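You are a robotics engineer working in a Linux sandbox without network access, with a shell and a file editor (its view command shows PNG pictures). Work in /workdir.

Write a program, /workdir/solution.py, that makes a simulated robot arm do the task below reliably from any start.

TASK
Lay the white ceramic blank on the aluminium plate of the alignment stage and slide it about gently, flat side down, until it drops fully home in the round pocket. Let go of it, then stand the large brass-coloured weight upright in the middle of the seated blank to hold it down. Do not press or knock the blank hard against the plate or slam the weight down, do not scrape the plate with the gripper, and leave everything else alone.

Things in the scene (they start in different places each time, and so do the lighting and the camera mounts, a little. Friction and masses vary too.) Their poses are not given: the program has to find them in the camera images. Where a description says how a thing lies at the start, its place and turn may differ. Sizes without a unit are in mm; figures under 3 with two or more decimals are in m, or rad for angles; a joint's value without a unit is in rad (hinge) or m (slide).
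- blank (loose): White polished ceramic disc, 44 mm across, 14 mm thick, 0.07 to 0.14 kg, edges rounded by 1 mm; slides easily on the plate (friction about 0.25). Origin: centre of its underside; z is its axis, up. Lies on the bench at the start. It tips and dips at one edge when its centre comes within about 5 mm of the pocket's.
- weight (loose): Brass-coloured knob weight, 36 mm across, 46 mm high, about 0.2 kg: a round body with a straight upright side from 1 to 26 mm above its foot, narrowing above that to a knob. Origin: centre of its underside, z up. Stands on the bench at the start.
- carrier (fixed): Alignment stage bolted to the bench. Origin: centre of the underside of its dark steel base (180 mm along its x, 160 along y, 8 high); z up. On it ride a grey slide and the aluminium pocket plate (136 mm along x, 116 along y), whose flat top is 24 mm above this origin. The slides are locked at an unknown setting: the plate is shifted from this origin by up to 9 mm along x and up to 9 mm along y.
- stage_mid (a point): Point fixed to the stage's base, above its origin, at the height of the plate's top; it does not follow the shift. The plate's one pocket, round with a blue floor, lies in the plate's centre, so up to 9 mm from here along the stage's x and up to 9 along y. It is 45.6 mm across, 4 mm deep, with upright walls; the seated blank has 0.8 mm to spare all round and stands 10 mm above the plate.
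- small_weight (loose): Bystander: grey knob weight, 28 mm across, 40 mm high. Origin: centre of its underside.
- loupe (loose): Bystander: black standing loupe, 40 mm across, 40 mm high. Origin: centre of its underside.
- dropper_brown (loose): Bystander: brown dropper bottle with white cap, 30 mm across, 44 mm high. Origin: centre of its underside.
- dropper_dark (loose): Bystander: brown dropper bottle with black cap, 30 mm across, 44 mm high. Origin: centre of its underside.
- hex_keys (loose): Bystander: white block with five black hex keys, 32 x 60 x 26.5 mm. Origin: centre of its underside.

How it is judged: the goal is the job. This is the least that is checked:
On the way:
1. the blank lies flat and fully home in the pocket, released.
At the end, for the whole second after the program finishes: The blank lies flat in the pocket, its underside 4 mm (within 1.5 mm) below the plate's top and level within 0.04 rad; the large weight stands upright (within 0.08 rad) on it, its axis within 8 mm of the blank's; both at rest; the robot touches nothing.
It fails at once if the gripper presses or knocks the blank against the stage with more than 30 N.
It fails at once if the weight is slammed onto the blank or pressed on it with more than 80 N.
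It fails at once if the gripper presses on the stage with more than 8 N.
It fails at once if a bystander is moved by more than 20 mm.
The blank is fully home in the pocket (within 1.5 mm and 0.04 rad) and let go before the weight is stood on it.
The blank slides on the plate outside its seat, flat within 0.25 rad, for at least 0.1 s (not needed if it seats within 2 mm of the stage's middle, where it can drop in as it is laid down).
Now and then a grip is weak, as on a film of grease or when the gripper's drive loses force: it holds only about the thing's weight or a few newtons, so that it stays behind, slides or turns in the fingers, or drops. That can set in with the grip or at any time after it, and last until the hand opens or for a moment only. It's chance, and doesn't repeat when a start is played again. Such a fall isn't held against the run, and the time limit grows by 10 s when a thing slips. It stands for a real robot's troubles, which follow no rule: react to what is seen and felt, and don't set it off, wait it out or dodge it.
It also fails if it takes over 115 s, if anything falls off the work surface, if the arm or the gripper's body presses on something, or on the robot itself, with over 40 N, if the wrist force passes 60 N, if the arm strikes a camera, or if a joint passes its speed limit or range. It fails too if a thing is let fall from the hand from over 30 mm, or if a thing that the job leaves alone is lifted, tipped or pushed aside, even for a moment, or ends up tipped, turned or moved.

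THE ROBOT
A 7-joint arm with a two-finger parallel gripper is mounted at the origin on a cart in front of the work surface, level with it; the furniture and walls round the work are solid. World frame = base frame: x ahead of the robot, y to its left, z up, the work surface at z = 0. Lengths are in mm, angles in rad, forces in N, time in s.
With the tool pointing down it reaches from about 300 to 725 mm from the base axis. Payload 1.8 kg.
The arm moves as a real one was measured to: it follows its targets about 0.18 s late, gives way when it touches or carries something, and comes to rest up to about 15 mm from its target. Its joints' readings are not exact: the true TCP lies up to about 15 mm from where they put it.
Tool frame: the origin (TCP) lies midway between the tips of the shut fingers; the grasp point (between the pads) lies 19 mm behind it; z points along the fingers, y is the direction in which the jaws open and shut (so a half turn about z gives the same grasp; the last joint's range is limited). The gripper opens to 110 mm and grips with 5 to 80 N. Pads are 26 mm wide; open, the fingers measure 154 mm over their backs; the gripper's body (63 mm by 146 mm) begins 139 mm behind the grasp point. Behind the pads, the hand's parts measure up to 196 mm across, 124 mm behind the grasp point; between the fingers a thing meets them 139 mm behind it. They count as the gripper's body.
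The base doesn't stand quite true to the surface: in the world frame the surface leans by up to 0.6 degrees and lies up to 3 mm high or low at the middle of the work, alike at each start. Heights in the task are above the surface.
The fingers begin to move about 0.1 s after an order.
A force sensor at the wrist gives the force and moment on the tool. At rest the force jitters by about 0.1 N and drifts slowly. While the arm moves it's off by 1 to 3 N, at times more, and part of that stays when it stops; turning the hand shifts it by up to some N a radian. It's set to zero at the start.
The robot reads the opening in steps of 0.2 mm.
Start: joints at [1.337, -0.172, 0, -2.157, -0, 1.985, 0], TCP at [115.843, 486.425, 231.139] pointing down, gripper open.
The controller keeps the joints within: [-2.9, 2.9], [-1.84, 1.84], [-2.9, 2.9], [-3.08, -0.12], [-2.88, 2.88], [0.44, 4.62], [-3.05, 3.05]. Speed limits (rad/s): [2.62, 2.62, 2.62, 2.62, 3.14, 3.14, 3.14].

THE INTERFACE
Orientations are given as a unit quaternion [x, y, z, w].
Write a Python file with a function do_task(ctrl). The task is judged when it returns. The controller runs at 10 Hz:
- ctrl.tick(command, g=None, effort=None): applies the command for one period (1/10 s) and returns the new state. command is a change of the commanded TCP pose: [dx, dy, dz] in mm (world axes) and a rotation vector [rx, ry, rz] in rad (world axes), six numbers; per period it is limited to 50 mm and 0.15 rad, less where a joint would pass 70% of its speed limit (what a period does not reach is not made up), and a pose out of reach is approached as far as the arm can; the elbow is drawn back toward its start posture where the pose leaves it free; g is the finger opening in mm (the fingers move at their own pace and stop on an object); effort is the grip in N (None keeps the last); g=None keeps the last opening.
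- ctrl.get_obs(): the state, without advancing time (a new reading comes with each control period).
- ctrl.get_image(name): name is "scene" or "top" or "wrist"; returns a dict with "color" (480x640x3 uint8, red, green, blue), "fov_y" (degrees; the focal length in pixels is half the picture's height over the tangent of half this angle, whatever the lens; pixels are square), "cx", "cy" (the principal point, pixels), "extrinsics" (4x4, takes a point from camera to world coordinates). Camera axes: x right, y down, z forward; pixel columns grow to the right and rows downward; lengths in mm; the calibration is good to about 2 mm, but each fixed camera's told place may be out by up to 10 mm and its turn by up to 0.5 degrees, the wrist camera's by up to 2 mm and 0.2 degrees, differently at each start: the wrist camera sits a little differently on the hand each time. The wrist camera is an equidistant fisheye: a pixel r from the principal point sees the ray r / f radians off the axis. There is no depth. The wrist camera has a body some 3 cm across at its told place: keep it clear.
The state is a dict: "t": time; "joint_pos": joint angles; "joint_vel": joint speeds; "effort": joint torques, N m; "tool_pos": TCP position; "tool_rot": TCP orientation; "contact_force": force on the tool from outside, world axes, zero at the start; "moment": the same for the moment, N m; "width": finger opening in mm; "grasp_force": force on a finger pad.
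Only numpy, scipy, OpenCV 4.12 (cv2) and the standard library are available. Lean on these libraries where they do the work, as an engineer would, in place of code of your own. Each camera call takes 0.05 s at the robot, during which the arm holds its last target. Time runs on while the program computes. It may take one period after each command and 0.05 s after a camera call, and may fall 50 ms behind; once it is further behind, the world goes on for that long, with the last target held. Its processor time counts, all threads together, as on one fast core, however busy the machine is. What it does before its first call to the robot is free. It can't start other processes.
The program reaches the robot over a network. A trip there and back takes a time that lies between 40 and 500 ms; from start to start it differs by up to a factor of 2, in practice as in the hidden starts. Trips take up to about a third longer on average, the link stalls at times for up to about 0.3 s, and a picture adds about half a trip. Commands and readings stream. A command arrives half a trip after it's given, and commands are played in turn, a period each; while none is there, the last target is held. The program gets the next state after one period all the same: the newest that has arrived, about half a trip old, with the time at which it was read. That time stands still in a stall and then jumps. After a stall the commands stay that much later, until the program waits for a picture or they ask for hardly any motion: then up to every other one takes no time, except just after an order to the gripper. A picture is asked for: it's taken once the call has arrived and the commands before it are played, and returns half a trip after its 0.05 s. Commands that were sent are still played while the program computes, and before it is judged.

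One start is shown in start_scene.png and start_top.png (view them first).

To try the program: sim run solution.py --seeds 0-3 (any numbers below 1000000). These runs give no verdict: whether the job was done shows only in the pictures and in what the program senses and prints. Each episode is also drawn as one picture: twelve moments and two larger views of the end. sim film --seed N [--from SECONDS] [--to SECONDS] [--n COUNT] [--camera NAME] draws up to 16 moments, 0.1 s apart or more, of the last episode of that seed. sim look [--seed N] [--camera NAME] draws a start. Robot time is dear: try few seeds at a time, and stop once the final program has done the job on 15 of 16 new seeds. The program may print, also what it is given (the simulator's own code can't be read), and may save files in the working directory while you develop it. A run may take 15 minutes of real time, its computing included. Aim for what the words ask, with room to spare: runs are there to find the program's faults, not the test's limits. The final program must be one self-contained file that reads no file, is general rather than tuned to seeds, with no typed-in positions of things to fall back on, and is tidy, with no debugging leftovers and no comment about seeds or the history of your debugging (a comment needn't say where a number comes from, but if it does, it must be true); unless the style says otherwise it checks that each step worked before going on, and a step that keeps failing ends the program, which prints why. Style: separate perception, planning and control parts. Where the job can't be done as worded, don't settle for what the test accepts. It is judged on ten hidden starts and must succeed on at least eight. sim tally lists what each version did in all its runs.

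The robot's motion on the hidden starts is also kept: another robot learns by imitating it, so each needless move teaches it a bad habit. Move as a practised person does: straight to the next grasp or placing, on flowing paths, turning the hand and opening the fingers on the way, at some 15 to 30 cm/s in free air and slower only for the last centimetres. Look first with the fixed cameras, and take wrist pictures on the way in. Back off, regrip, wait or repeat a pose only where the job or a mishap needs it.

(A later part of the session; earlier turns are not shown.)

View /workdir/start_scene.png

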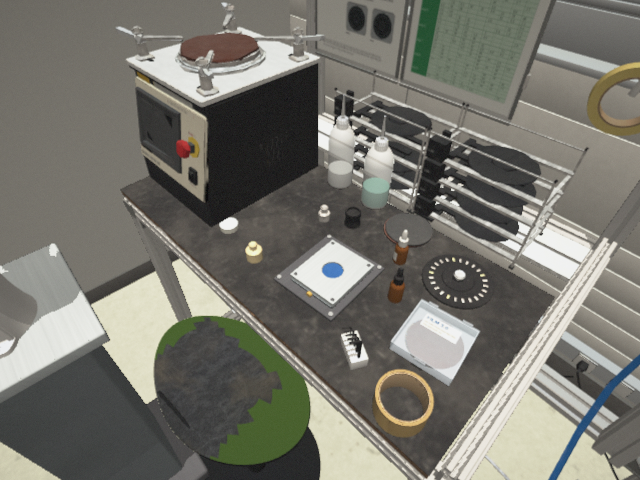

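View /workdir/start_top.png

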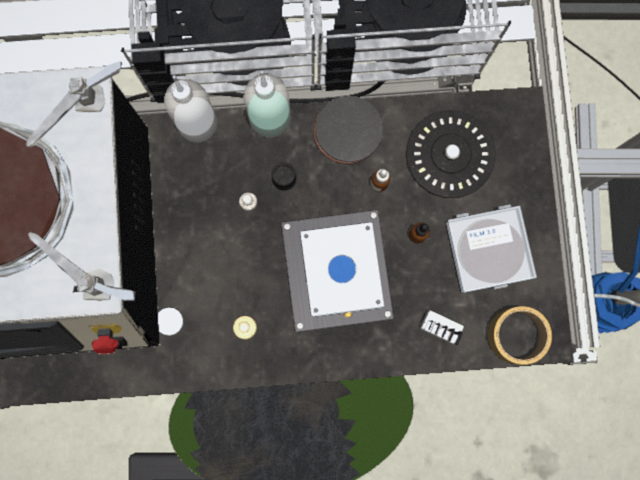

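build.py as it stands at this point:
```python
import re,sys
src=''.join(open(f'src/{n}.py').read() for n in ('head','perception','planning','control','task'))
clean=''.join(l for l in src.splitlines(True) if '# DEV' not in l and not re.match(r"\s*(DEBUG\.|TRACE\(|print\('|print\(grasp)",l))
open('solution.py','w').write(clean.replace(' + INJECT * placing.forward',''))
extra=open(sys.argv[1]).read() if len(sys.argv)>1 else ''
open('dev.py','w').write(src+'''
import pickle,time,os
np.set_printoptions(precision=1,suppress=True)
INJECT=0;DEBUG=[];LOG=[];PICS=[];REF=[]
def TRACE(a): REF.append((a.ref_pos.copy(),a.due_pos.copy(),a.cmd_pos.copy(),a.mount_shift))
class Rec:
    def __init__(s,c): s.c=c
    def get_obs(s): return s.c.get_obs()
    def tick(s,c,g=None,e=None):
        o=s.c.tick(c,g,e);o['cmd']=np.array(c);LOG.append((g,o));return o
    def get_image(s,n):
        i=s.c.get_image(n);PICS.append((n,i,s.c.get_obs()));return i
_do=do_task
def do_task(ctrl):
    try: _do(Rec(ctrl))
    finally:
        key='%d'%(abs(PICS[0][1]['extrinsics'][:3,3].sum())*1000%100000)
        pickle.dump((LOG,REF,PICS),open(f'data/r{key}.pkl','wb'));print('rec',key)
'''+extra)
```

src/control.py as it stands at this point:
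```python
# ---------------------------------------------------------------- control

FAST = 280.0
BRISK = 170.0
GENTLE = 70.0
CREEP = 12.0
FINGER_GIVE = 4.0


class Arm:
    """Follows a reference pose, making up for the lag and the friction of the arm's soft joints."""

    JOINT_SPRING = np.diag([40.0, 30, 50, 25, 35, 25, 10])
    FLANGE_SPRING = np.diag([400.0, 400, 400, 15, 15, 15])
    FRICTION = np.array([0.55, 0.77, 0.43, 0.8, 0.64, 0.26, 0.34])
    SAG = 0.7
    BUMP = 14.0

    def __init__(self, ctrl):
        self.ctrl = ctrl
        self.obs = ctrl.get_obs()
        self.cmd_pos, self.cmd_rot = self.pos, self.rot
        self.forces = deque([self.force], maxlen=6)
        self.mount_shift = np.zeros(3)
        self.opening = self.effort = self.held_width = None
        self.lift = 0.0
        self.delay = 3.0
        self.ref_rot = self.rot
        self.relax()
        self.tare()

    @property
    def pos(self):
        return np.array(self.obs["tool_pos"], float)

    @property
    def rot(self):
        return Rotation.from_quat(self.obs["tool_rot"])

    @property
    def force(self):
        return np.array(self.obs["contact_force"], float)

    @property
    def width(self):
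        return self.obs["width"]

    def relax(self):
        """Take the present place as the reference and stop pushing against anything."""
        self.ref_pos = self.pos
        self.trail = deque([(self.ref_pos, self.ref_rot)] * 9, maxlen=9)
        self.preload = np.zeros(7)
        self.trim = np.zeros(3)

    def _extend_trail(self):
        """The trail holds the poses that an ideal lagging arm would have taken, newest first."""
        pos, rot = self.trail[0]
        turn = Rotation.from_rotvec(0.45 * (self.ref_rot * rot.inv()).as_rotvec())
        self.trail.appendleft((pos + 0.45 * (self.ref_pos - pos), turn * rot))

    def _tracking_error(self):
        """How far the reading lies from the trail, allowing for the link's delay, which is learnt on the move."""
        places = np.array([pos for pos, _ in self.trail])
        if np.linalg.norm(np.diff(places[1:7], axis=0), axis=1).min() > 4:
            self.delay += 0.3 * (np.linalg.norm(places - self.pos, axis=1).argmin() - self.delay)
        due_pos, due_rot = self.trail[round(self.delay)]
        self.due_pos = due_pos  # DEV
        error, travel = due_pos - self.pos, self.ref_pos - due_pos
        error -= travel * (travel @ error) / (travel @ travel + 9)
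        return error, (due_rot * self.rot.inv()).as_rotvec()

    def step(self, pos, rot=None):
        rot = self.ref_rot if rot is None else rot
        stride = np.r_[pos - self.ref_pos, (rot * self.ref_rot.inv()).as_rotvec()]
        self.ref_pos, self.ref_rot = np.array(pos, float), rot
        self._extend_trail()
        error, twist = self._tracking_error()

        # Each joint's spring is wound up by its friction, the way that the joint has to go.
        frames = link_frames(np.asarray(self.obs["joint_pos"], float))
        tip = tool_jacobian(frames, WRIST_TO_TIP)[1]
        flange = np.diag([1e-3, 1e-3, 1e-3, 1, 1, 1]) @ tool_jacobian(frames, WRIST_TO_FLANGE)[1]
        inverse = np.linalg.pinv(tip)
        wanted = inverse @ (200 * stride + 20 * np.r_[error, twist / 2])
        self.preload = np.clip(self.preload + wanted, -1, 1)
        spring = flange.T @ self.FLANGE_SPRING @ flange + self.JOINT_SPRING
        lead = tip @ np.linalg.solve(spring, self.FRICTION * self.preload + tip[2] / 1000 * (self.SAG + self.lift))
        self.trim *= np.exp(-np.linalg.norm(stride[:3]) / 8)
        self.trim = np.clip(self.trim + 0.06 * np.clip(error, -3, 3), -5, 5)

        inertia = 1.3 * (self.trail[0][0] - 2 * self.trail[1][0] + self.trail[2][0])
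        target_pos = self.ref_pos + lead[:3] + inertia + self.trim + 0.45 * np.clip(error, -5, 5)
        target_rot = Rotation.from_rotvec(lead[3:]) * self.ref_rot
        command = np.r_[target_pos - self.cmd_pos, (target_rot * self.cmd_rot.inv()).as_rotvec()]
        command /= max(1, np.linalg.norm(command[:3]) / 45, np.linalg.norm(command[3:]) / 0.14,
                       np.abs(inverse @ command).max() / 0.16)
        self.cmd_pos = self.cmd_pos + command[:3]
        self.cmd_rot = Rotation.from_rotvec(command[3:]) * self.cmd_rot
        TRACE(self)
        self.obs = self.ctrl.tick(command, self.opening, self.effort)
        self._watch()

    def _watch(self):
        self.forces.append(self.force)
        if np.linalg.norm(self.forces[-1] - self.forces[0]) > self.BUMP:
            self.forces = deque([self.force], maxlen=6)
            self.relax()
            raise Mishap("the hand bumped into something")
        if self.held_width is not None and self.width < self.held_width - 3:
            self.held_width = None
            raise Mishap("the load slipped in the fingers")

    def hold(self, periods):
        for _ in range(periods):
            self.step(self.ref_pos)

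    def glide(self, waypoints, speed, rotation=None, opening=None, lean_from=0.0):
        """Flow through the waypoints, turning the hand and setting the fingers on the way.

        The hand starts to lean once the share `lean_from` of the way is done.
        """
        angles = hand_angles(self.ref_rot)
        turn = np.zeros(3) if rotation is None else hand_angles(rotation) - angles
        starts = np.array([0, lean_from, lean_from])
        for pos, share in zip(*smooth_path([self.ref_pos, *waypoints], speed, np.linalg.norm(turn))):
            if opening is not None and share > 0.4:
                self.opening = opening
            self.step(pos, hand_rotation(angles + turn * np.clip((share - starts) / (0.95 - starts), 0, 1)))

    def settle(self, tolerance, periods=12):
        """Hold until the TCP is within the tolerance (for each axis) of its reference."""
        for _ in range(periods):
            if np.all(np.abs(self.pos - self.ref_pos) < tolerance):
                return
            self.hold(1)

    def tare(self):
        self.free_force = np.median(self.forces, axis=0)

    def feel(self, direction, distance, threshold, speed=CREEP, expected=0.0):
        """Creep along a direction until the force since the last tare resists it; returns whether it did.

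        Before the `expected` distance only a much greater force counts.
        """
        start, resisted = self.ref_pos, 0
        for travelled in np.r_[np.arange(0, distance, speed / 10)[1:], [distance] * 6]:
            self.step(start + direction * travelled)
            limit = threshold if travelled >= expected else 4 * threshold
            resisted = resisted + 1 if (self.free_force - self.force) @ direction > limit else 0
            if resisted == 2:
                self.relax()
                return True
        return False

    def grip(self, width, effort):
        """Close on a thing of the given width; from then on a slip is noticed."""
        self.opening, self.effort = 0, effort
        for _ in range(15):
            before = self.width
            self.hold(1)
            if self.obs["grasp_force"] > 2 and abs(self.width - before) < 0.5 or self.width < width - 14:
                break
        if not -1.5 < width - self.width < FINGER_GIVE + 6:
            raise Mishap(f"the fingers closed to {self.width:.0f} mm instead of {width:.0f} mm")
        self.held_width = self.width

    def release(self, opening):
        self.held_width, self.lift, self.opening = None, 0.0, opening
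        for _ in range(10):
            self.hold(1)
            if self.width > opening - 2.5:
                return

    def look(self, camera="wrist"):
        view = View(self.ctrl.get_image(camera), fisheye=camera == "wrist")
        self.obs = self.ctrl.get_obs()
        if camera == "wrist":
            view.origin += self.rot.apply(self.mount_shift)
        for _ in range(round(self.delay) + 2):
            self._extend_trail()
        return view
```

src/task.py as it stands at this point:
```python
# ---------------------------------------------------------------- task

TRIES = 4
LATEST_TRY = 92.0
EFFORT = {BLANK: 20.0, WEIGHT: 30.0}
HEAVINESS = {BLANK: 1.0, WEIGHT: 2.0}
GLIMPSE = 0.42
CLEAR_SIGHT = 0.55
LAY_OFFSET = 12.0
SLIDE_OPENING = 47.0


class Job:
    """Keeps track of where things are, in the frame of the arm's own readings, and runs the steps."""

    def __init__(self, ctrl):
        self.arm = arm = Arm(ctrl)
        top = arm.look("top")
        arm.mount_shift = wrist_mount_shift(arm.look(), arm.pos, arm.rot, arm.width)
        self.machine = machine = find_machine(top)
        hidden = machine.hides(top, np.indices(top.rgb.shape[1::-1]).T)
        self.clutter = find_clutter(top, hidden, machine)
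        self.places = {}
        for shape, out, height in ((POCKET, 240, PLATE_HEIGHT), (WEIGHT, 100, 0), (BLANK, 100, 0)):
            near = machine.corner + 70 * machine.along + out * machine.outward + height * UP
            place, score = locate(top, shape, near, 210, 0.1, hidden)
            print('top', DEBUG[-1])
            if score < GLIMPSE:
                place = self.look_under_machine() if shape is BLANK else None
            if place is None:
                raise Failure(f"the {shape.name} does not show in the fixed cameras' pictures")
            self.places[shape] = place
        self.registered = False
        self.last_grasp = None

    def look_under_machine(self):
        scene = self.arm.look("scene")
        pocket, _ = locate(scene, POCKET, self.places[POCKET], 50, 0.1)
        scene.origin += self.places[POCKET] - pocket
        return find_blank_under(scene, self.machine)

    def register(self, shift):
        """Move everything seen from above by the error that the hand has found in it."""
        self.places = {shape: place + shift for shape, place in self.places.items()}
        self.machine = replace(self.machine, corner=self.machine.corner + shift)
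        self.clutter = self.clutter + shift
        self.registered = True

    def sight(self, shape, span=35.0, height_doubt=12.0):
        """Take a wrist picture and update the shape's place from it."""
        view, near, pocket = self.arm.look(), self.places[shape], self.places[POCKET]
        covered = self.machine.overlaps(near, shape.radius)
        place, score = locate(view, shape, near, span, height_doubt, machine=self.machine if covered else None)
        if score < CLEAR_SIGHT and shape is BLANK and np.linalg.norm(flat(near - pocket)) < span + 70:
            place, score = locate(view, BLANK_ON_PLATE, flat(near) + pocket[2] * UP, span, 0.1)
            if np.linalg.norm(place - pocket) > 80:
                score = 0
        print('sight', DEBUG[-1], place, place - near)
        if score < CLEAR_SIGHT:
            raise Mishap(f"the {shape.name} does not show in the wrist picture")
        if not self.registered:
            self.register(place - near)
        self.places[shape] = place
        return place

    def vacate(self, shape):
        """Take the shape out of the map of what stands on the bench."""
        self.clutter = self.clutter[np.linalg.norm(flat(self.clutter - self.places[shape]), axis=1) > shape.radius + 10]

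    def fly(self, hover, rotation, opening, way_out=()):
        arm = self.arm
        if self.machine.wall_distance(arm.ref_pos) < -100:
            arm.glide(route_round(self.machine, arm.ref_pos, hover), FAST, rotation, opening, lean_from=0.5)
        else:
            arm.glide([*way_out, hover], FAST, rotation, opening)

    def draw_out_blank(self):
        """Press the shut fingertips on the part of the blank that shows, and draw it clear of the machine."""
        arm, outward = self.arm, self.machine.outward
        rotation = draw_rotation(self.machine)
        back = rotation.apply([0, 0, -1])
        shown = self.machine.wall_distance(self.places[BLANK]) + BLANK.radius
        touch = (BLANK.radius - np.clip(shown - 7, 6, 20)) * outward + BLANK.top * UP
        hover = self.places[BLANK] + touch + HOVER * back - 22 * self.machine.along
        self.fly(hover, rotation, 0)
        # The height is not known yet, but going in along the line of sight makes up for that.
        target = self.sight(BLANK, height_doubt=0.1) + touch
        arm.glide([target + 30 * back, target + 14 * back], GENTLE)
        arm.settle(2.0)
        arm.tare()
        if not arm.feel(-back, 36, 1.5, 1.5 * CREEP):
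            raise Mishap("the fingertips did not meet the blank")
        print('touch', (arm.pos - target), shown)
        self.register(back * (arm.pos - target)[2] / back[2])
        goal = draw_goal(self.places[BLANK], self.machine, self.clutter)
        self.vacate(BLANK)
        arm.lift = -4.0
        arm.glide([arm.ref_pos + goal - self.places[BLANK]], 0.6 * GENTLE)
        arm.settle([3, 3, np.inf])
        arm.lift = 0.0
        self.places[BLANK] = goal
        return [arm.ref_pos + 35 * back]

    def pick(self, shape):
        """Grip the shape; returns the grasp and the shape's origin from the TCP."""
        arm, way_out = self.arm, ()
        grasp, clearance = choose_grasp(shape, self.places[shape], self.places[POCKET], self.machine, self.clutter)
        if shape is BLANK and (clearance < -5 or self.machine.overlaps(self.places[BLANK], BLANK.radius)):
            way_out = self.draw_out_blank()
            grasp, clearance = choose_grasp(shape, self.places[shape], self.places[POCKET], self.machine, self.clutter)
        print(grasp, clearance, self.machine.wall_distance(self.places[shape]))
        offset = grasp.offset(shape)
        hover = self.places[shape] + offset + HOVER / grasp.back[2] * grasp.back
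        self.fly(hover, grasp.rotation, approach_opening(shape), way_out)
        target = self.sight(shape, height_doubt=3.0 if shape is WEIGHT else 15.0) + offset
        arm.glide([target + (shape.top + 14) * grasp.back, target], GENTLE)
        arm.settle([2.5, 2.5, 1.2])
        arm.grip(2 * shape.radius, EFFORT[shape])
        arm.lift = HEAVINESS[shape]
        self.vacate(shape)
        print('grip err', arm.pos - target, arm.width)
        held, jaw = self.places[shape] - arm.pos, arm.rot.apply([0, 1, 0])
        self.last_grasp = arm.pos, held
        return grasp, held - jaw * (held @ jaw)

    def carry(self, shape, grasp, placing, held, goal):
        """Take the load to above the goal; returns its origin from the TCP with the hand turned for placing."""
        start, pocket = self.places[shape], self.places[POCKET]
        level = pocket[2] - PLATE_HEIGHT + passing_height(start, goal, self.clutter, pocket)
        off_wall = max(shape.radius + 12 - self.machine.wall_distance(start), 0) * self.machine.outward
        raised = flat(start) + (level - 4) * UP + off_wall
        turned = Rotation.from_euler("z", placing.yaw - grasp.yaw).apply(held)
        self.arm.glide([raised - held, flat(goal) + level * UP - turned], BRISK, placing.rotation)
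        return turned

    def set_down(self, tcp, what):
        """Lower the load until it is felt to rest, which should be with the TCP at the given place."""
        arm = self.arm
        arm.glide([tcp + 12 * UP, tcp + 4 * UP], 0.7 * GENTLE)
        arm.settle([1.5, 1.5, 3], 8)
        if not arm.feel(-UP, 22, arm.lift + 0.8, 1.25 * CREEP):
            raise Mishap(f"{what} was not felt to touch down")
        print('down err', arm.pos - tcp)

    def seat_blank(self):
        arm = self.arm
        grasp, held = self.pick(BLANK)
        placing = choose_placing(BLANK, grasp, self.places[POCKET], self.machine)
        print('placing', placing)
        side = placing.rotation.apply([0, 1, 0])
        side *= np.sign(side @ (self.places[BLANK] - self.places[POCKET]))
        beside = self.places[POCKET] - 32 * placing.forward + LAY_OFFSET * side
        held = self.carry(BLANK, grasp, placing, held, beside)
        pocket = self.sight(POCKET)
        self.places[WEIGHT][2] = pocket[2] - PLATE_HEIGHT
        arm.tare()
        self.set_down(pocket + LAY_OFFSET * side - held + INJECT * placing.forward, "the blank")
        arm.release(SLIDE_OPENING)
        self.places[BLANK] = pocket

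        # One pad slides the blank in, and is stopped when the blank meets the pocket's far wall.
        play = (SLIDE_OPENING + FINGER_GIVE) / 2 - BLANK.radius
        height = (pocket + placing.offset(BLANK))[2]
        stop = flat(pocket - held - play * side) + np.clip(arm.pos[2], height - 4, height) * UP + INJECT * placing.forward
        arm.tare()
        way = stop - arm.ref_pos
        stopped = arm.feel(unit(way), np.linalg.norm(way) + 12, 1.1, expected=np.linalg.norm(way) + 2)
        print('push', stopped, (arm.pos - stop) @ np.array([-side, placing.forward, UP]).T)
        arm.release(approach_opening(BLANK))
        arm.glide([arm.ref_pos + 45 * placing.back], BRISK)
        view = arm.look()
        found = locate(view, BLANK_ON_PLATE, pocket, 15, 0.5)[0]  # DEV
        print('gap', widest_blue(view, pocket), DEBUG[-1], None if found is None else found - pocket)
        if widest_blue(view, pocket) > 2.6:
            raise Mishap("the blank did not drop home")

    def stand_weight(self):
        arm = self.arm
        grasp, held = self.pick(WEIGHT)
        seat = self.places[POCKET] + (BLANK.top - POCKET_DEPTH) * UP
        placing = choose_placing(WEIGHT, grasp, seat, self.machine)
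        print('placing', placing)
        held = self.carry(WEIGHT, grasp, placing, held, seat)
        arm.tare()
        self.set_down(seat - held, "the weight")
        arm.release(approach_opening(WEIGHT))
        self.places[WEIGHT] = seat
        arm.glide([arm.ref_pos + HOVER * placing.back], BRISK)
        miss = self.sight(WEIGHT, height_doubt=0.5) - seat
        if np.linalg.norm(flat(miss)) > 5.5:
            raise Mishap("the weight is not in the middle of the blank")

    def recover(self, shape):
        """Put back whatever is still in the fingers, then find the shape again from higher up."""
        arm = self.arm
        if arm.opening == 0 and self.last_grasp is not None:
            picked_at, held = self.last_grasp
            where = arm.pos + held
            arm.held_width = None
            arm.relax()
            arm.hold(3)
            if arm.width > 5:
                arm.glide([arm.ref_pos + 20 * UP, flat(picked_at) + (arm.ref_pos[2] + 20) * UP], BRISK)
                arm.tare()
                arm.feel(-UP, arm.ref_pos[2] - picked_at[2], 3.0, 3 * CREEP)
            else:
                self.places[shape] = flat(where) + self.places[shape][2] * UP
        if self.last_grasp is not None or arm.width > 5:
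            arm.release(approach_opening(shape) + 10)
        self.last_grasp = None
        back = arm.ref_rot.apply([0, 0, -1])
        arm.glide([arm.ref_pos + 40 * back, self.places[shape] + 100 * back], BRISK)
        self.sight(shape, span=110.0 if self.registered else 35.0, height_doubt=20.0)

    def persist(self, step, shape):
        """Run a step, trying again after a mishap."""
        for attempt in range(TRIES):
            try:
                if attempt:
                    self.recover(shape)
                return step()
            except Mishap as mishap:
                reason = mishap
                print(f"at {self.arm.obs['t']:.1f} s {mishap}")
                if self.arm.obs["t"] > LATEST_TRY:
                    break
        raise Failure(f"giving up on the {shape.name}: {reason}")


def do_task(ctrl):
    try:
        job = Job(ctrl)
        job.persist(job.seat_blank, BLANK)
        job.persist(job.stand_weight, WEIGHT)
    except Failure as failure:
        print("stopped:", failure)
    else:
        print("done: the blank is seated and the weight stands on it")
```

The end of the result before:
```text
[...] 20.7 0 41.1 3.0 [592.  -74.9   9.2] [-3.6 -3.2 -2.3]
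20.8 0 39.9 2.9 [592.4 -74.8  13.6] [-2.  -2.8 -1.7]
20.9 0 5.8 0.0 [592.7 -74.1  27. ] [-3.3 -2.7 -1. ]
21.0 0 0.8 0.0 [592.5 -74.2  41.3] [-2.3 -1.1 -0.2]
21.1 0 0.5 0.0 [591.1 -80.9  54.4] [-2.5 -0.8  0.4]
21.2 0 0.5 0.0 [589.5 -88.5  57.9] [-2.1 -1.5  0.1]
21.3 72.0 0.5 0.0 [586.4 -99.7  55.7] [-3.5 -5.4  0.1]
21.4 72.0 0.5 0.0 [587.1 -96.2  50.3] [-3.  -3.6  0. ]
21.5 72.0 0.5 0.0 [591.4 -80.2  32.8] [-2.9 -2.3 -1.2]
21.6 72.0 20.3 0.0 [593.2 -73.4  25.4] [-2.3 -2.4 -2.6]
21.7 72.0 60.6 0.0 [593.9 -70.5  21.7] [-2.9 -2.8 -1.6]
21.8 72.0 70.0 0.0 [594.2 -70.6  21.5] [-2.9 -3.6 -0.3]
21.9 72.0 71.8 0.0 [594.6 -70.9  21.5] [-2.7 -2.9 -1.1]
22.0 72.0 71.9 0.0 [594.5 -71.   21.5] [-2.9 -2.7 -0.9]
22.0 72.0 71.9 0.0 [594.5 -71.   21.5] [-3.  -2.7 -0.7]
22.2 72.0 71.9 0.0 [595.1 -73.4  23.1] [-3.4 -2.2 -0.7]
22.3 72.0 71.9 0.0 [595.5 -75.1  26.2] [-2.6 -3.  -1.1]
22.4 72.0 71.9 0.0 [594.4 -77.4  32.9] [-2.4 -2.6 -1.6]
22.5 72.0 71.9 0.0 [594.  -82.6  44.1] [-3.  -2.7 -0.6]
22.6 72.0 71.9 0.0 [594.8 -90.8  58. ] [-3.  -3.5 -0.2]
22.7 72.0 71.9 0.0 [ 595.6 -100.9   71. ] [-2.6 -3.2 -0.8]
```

```bash
cd /workdir && python3 - <<'E'
import re
def sub(f,a,b):
    s=open(f).read(); assert s.count(a)==1,(f,a,s.count(a)); open(f,'w').write(s.replace(a,b))
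c='src/control.py';t='src/task.py'
sub(c,"self.opening = self.effort = self.held_width = None","self.opening = self.effort = self.held_width = self.gripped_at = None")
sub(c,'''        if self.held_width is not None and self.width < self.held_width - 3:
            self.held_width = None
            raise Mishap("the load slipped in the fingers")
''','''        if self.held_width is None:
            return
        if self.width < self.held_width - 3:
            raise Mishap("the load slipped in the fingers")
        if self.obs["grasp_force"] < self.effort / 2 and np.linalg.norm(self.pos - self.gripped_at) < 15:
            raise Mishap("the grip is too weak to lift with")
''')
sub(c,"        self.held_width = self.width\n","        self.held_width, self.gripped_at = self.width, self.pos\n")
sub(c,'''        self.held_width, self.lift, self.opening = None, 0.0, opening
''','''        self.held_width = self.gripped_at = None
        self.lift, self.opening = 0.0, opening
''')
sub(c,'''    def look(self''','''    def halt(self):
        """Come to rest after a mishap; returns whether the fingers still hold something."""
        self.held_width = None
        self.hold(round(self.delay) + 3)
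        return self.opening == 0 and self.width > 5

    def look(self''')
s=open(t).read()
a=s.index("    def recover(self"); b=s.index("    def persist(")
s=s[:a]+'''    def put_back(self):
        """Return a badly held load to where it was gripped."""
        arm = self.arm
        if np.linalg.norm(flat(arm.ref_pos - arm.gripped_at)) > 25:
            raised = arm.ref_pos + 15 * UP
            arm.glide([raised, flat(arm.gripped_at) + raised[2] * UP], BRISK)
        arm.tare()
        way = arm.gripped_at - arm.ref_pos
        arm.feel(unit(way), np.linalg.norm(way), 3.0, 3 * CREEP)

    def recover(self, shape):
        """Put back whatever is still in the fingers, then find the shape again from higher up."""
        arm, lost_at = self.arm, self.arm.pos
        holding = arm.halt()
        if arm.gripped_at is not None and holding:
            self.put_back()
        elif arm.gripped_at is not None:
            self.places[shape] = self.places[shape] + flat(lost_at - arm.gripped_at)
        if arm.gripped_at is not None or arm.width > 5:
            arm.release(approach_opening(shape))
        back = arm.ref_rot.apply([0, 0, -1])
        hover = self.places[shape] + 100 * back
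        arm.glide([arm.ref_pos + np.clip((hover - arm.ref_pos)[2], 0, 40) * back, hover], BRISK)
        self.sight(shape, span=110.0 if self.registered else 35.0, height_doubt=20.0)

'''+s[b:]
open(t,'w').write(s)
sub(t,"        self.last_grasp = None\n","")
sub(t,"        self.last_grasp = arm.pos, held\n","")
sub(t,'''        if score < CLEAR_SIGHT and shape is BLANK and np.linalg.norm(flat(near - pocket)) < span + 70:
            place, score = locate(view, BLANK_ON_PLATE, flat(near) + pocket[2] * UP, span, 0.1)
''','''        if score < CLEAR_SIGHT and shape is not POCKET and np.linalg.norm(flat(near - pocket)) < span + 70:
            on_plate = BLANK_ON_PLATE if shape is BLANK else shape
            place, score = locate(view, on_plate, flat(near) + pocket[2] * UP, span, 0.1)
''')
sub(t,"stopped = arm.feel(unit","arm.feel(unit")
sub(t,"print('push', stopped, ","print('push', ")
E
cat > x_drop.py <<'E'
# development only: lets each load fall once, low over the plate, by opening the fingers behind the program's back
_carry=Job.carry; _dropped=set(); FORCE=[0]
_tick=Rec.tick
def tick(s,c,g=None,e=None):
    if FORCE[0]>0: FORCE[0]-=1; g=56
    return _tick(s,c,g,e)
Rec.tick=tick
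def carry(self,shape,grasp,placing,held,goal):
    if shape in _dropped: return _carry(self,shape,grasp,placing,held,goal)
    _dropped.add(shape)
    p=self.places[POCKET]
    spot=p+(44 if shape is WEIGHT else 38)*unit(flat(self.places[shape]-p))
    h=_carry(self,shape,grasp,placing,held,spot)
    self.arm.glide([spot+14*UP-h],GENTLE); self.arm.hold(3)
    hw=self.arm.held_width; self.arm.held_width=None; FORCE[0]=8; self.arm.hold(6)
    self.arm.glide([self.arm.ref_pos+45*UP],FAST) if FORCE.__setitem__(0,12) is None else 0
    print('DROPPED',shape.name,spot); self.arm.held_width=hw; self.arm.hold(20)
Job.carry=carry
E
python3 build.py x_drop.py && sim run dev.py --seeds 8,9,100 | sed 's/np.float64//g;s/array//g' | grep -v "top ("
```

```text
seed 8: ran (59.58 s, 0.52 s of it while the program computed)
  peaks (forces smoothed over 0.04 s; joint_speed as a share of its limit): {'wrist_N': 6.91, 'joint_speed': 0.54}
  printed:
    sight ('blank', ([638.3, -47.1,  -0. ]), 0.93) [638.7 -47.6   0. ] [-8.5 -5.3  0. ]
    touch [3.2 5.7 0. ] 27.980555995065718
    Grasp(yaw=(-1.196643039003105), lean=(0.42000000000000004)) 17.746614545079268 46.0
    sight ('blank', ([642.8, -83.8,   0. ]), 0.94) [642.3 -83.3  -1.4] [ 0.7  4.3 -1.4]
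    grip err [-0.4  0.1  1.8] 39.93
    placing Grasp(yaw=(-1.196643039003105), lean=(0.42000000000000004))
    DROPPED blank [ 516.2 -262.8   24. ]
    at 22.3 s the load slipped in the fingers
    sight ('blank', ([ 517.7, -269.8,   24. ]), 0.57) [ 516.7 -269.6   24. ] [-1.2 -5.6 25.4]
    Grasp(yaw=(-1.4966430390031051), lean=(0.14)) 47.11364091800523 218.26329759923095
    sight ('blank', ([ 516.9, -267.8,   24. ]), 0.67) [ 517.3 -268.6   24. ] [ 0.5  1.  -0. ]
    grip err [0.4 0.  0.8] 39.765
    placing Grasp(yaw=(-1.4966430390031051), lean=(0.14))
    sight ('pocket', ([ 497.1, -290. ,   24. ]), 0.74) [ 496.8 -289.2   21.1] [ 2.5  4.7 -2.9]
    down err [0.7 0.2 2.8]
    push [-0.1  1.7 -0. ]
    gap 1.2284017 ('blank', ([ 496.8, -291.9,   21.1]), 0.76) [-0.3 -2.2 -0. ]
    Grasp(yaw=(-1.4966430390031051), lean=(0.0)) 6.569064124319823 116.12013026753458
    sight ('weight', ([ 422.6, -170.2,   -2.9]), 0.94) [ 422.5 -170.7   -1.3] [4.6 3.8 1.5]
    grip err [0.6 0.  0.9] 32.505
    placing Grasp(yaw=(-1.4966430390031051), lean=(0.0))
    DROPPED weight [ 473.4 -251.9   21.1]
    at 46.4 s the load slipped in the fingers
    sight ('weight', ([ 477.2, -248.1,   -1.3]), 0.93) [ 475.6 -255.6   18.9] [ 1.1 -2.2 20.2]
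    Grasp(yaw=(-1.4966430390031051), lean=(0.0)) 11.381183836080886 201.24155531836604
    sight ('weight', ([ 474.9, -255.9,   18.9]), 0.97) [ 475.5 -255.7   19.1] [-0.1 -0.1  0.2]
    grip err [ 0.3 -0.4  0.6] 32.835
    placing Grasp(yaw=(-1.4966430390031051), lean=(0.0))
    down err [ 0.7 -0.7 -1.9]
    sight ('weight', ([ 497.9, -290.9,   31.1]), 0.96) [ 497.5 -291.1   31.2] [ 0.7 -1.9  0. ]
    done: the blank is seated and the weight stands on it
    rec 89572
seed 9: ran (52.66 s, 0.52 s of it while the program computed)
  peaks (forces smoothed over 0.04 s; joint_speed as a share of its limit): {'wrist_N': 8.13, 'joint_speed': 0.42}
  printed:
    Grasp(yaw=(-1.4970648550346437), lean=(0.42000000000000004)) 18.8145161136922 89.1385332410292
    sight ('blank', ([ 477.9, -139.9,   -0. ]), 0.94) [ 478.3 -139.    -1.2] [-16.8  -9.2  -1.2]
    grip err [ 3.8  2.3 -0.2] 40.095
    placing Grasp(yaw=(-1.4970648550346437), lean=(0.42000000000000004))
    DROPPED blank [ 531.6 -281.6   22.8]
    at 13.4 s the load slipped in the fingers
    sight ('blank', ([ 531.8, -277.4,   22.8]), 0.8) [ 530.9 -278.8   22.8] [ 2.2  4.1 24. ]
    Grasp(yaw=(-1.4970648550346437), lean=(0.14)) 59.147388220460286 232.4846864988997
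    sight ('blank', ([ 529.6, -276.8,   22.8]), 0.81) [ 531.8 -278.8   22.8] [ 0.9  0.  -0. ]
    grip err [ 0.5 -0.   0.6] 39.93
    placing Grasp(yaw=(-1.4970648550346437), lean=(0.14))
    sight ('pocket', ([ 545.2, -318.4,   22.8]), 0.96) [ 544.6 -318.6   23.2] [-0.3 -1.4  0.4]
    down err [ 0.2 -0.2 -0.5]
    push [ 1.2 -0.7  0.2]
    gap 0.7002698 ('blank', ([ 544.8, -320. ,   23.2]), 0.79) [-0.1 -1.8 -0.1]
    Grasp(yaw=(-1.1970648550346437), lean=(0.21000000000000002)) 12.881399135742917 149.2481316321132
    sight ('weight', ([ 599.2, -192.5,   -0.8]), 0.98) [ 600.1 -193.7   -0.3] [-1.1 -3.5  0.6]
    grip err [ 0.  -0.7  0.6] 32.669999999999995
    placing Grasp(yaw=(-1.1970648550346437), lean=(0.21000000000000002))
    DROPPED weight [ 562.5 -278.4   23.2]
    at 39.1 s the load slipped in the fingers
    sight ('weight', ([ 556.1, -265.2,   -0.3]), 0.68) [ 559.6 -277.1   22.8] [-3.3  1.4 23.1]
    Grasp(yaw=(-1.4970648550346437), lean=(0.0)) 18.051976699733018 232.9174292824516
    sight ('weight', ([ 561. , -276.8,   22.8]), 0.95) [ 561.1 -277.    21.5] [ 1.5  0.1 -1.3]
    grip err [ 0.1 -0.   0.9] 32.835
    placing Grasp(yaw=(-1.4970648550346437), lean=(0.0))
    down err [-0.2  0.4 -1.9]
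    sight ('weight', ([ 543.8, -318.6,   33.2]), 0.83) [ 544.3 -319.1   33. ] [-0.3 -0.5 -0.2]
    done: the blank is seated and the weight stands on it
    rec 87781
seed 100: ran (59.05 s, 0.47 s of it while the program computed)
  peaks (forces smoothed over 0.04 s; joint_speed as a share of its limit): {'wrist_N': 6.1, 'joint_speed': 0.55}
  printed:
    sight ('blank', ([526.3, -53.6,  -0. ]), 0.9) [526.6 -53.8   0. ] [-2.4  6.6  0. ]
    touch [4.8 4.  0.6] 27.554334148983443
    Grasp(yaw=(-2.0960065935652388), lean=(0.56)) -0.24018368310439442 46.0
    sight ('blank', ([556. , -85.6,   0.7]), 0.91) [554.1 -88.4   3. ] [0.5 4.4 2.3]
    grip err [-0.8  0.8  0.1] 38.775
    placing Grasp(yaw=(-2.0960065935652388), lean=(0.56))
    DROPPED blank [ 574.9 -258.2   24.7]
    at 21.3 s the load slipped in the fingers
    sight ('blank', ([ 575.5, -257.2,   24.7]), 0.74) [ 576.4 -258.7   24.7] [-0.8  1.  21.7]
    Grasp(yaw=(-1.4960065935652387), lean=(0.14)) 42.24570249921938 213.12113668815556
    sight ('blank', ([ 578.6, -259.5,   24.7]), 0.78) [ 577.2 -260.2   24.7] [ 0.8 -1.5 -0. ]
    grip err [0.3 0.  0.8] 39.765
    placing Grasp(yaw=(-1.4960065935652387), lean=(0.14))
    sight ('pocket', ([ 580.1, -295.5,   24.7]), 0.91) [ 580.  -296.    27.8] [ 0.4 -0.1  3.1]
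    down err [ 0.5 -0.  -3.2]
    push [-0.7  0.4  0.4]
    gap 0.14242488 ('blank', ([ 580.2, -298.4,   27.8]), 0.71) [-1.8 -2.2 -0.1]
    Grasp(yaw=(-1.4960065935652387), lean=(0.49000000000000005)) 31.869883568113167 79.37219410715186
    sight ('weight', ([ 497.6, -129.8,    3.8]), 0.93) [ 497.4 -131.9    4.9] [-0.9 -1.5  1.1]
    grip err [ 0.4 -0.6  0.3] 31.845
    placing Grasp(yaw=(-1.6960065935652386), lean=(0.49000000000000005))
    DROPPED weight [ 560.2 -256.7   27.8]
    at 45.6 s the load slipped in the fingers
    sight ('weight', ([ 572.3, -230.9,    4.9]), 0.61) [ 566.6 -254.    26.8] [ 4.7  3.6 21.9]
    Grasp(yaw=(-1.4960065935652387), lean=(0.07)) 17.50050159843525 207.70807436596894
    sight ('weight', ([ 567.7, -255.3,   26.8]), 0.95) [ 567.5 -255.3   25.8] [ 0.8 -1.3 -1. ]
    grip err [-0.2 -0.9  1. ] 32.505
    placing Grasp(yaw=(-1.4960065935652387), lean=(0.07))
    down err [ 0.5 -0.3 -1.7]
    sight ('weight', ([ 579.5, -296.8,   37.8]), 0.87) [ 579.5 -297.1   37.5] [-0.5 -1.1 -0.2]
    done: the blank is seated and the weight stands on it
    rec 73939
seed 8 drawn, picture: /workdir/pics/film_40_8.png
seed 9 drawn, picture: /workdir/pics/film_40_9.png
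seed 100 drawn, picture: /workdir/pics/film_40_100.png
3 run
```

View /workdir/pics/film_40_100.png

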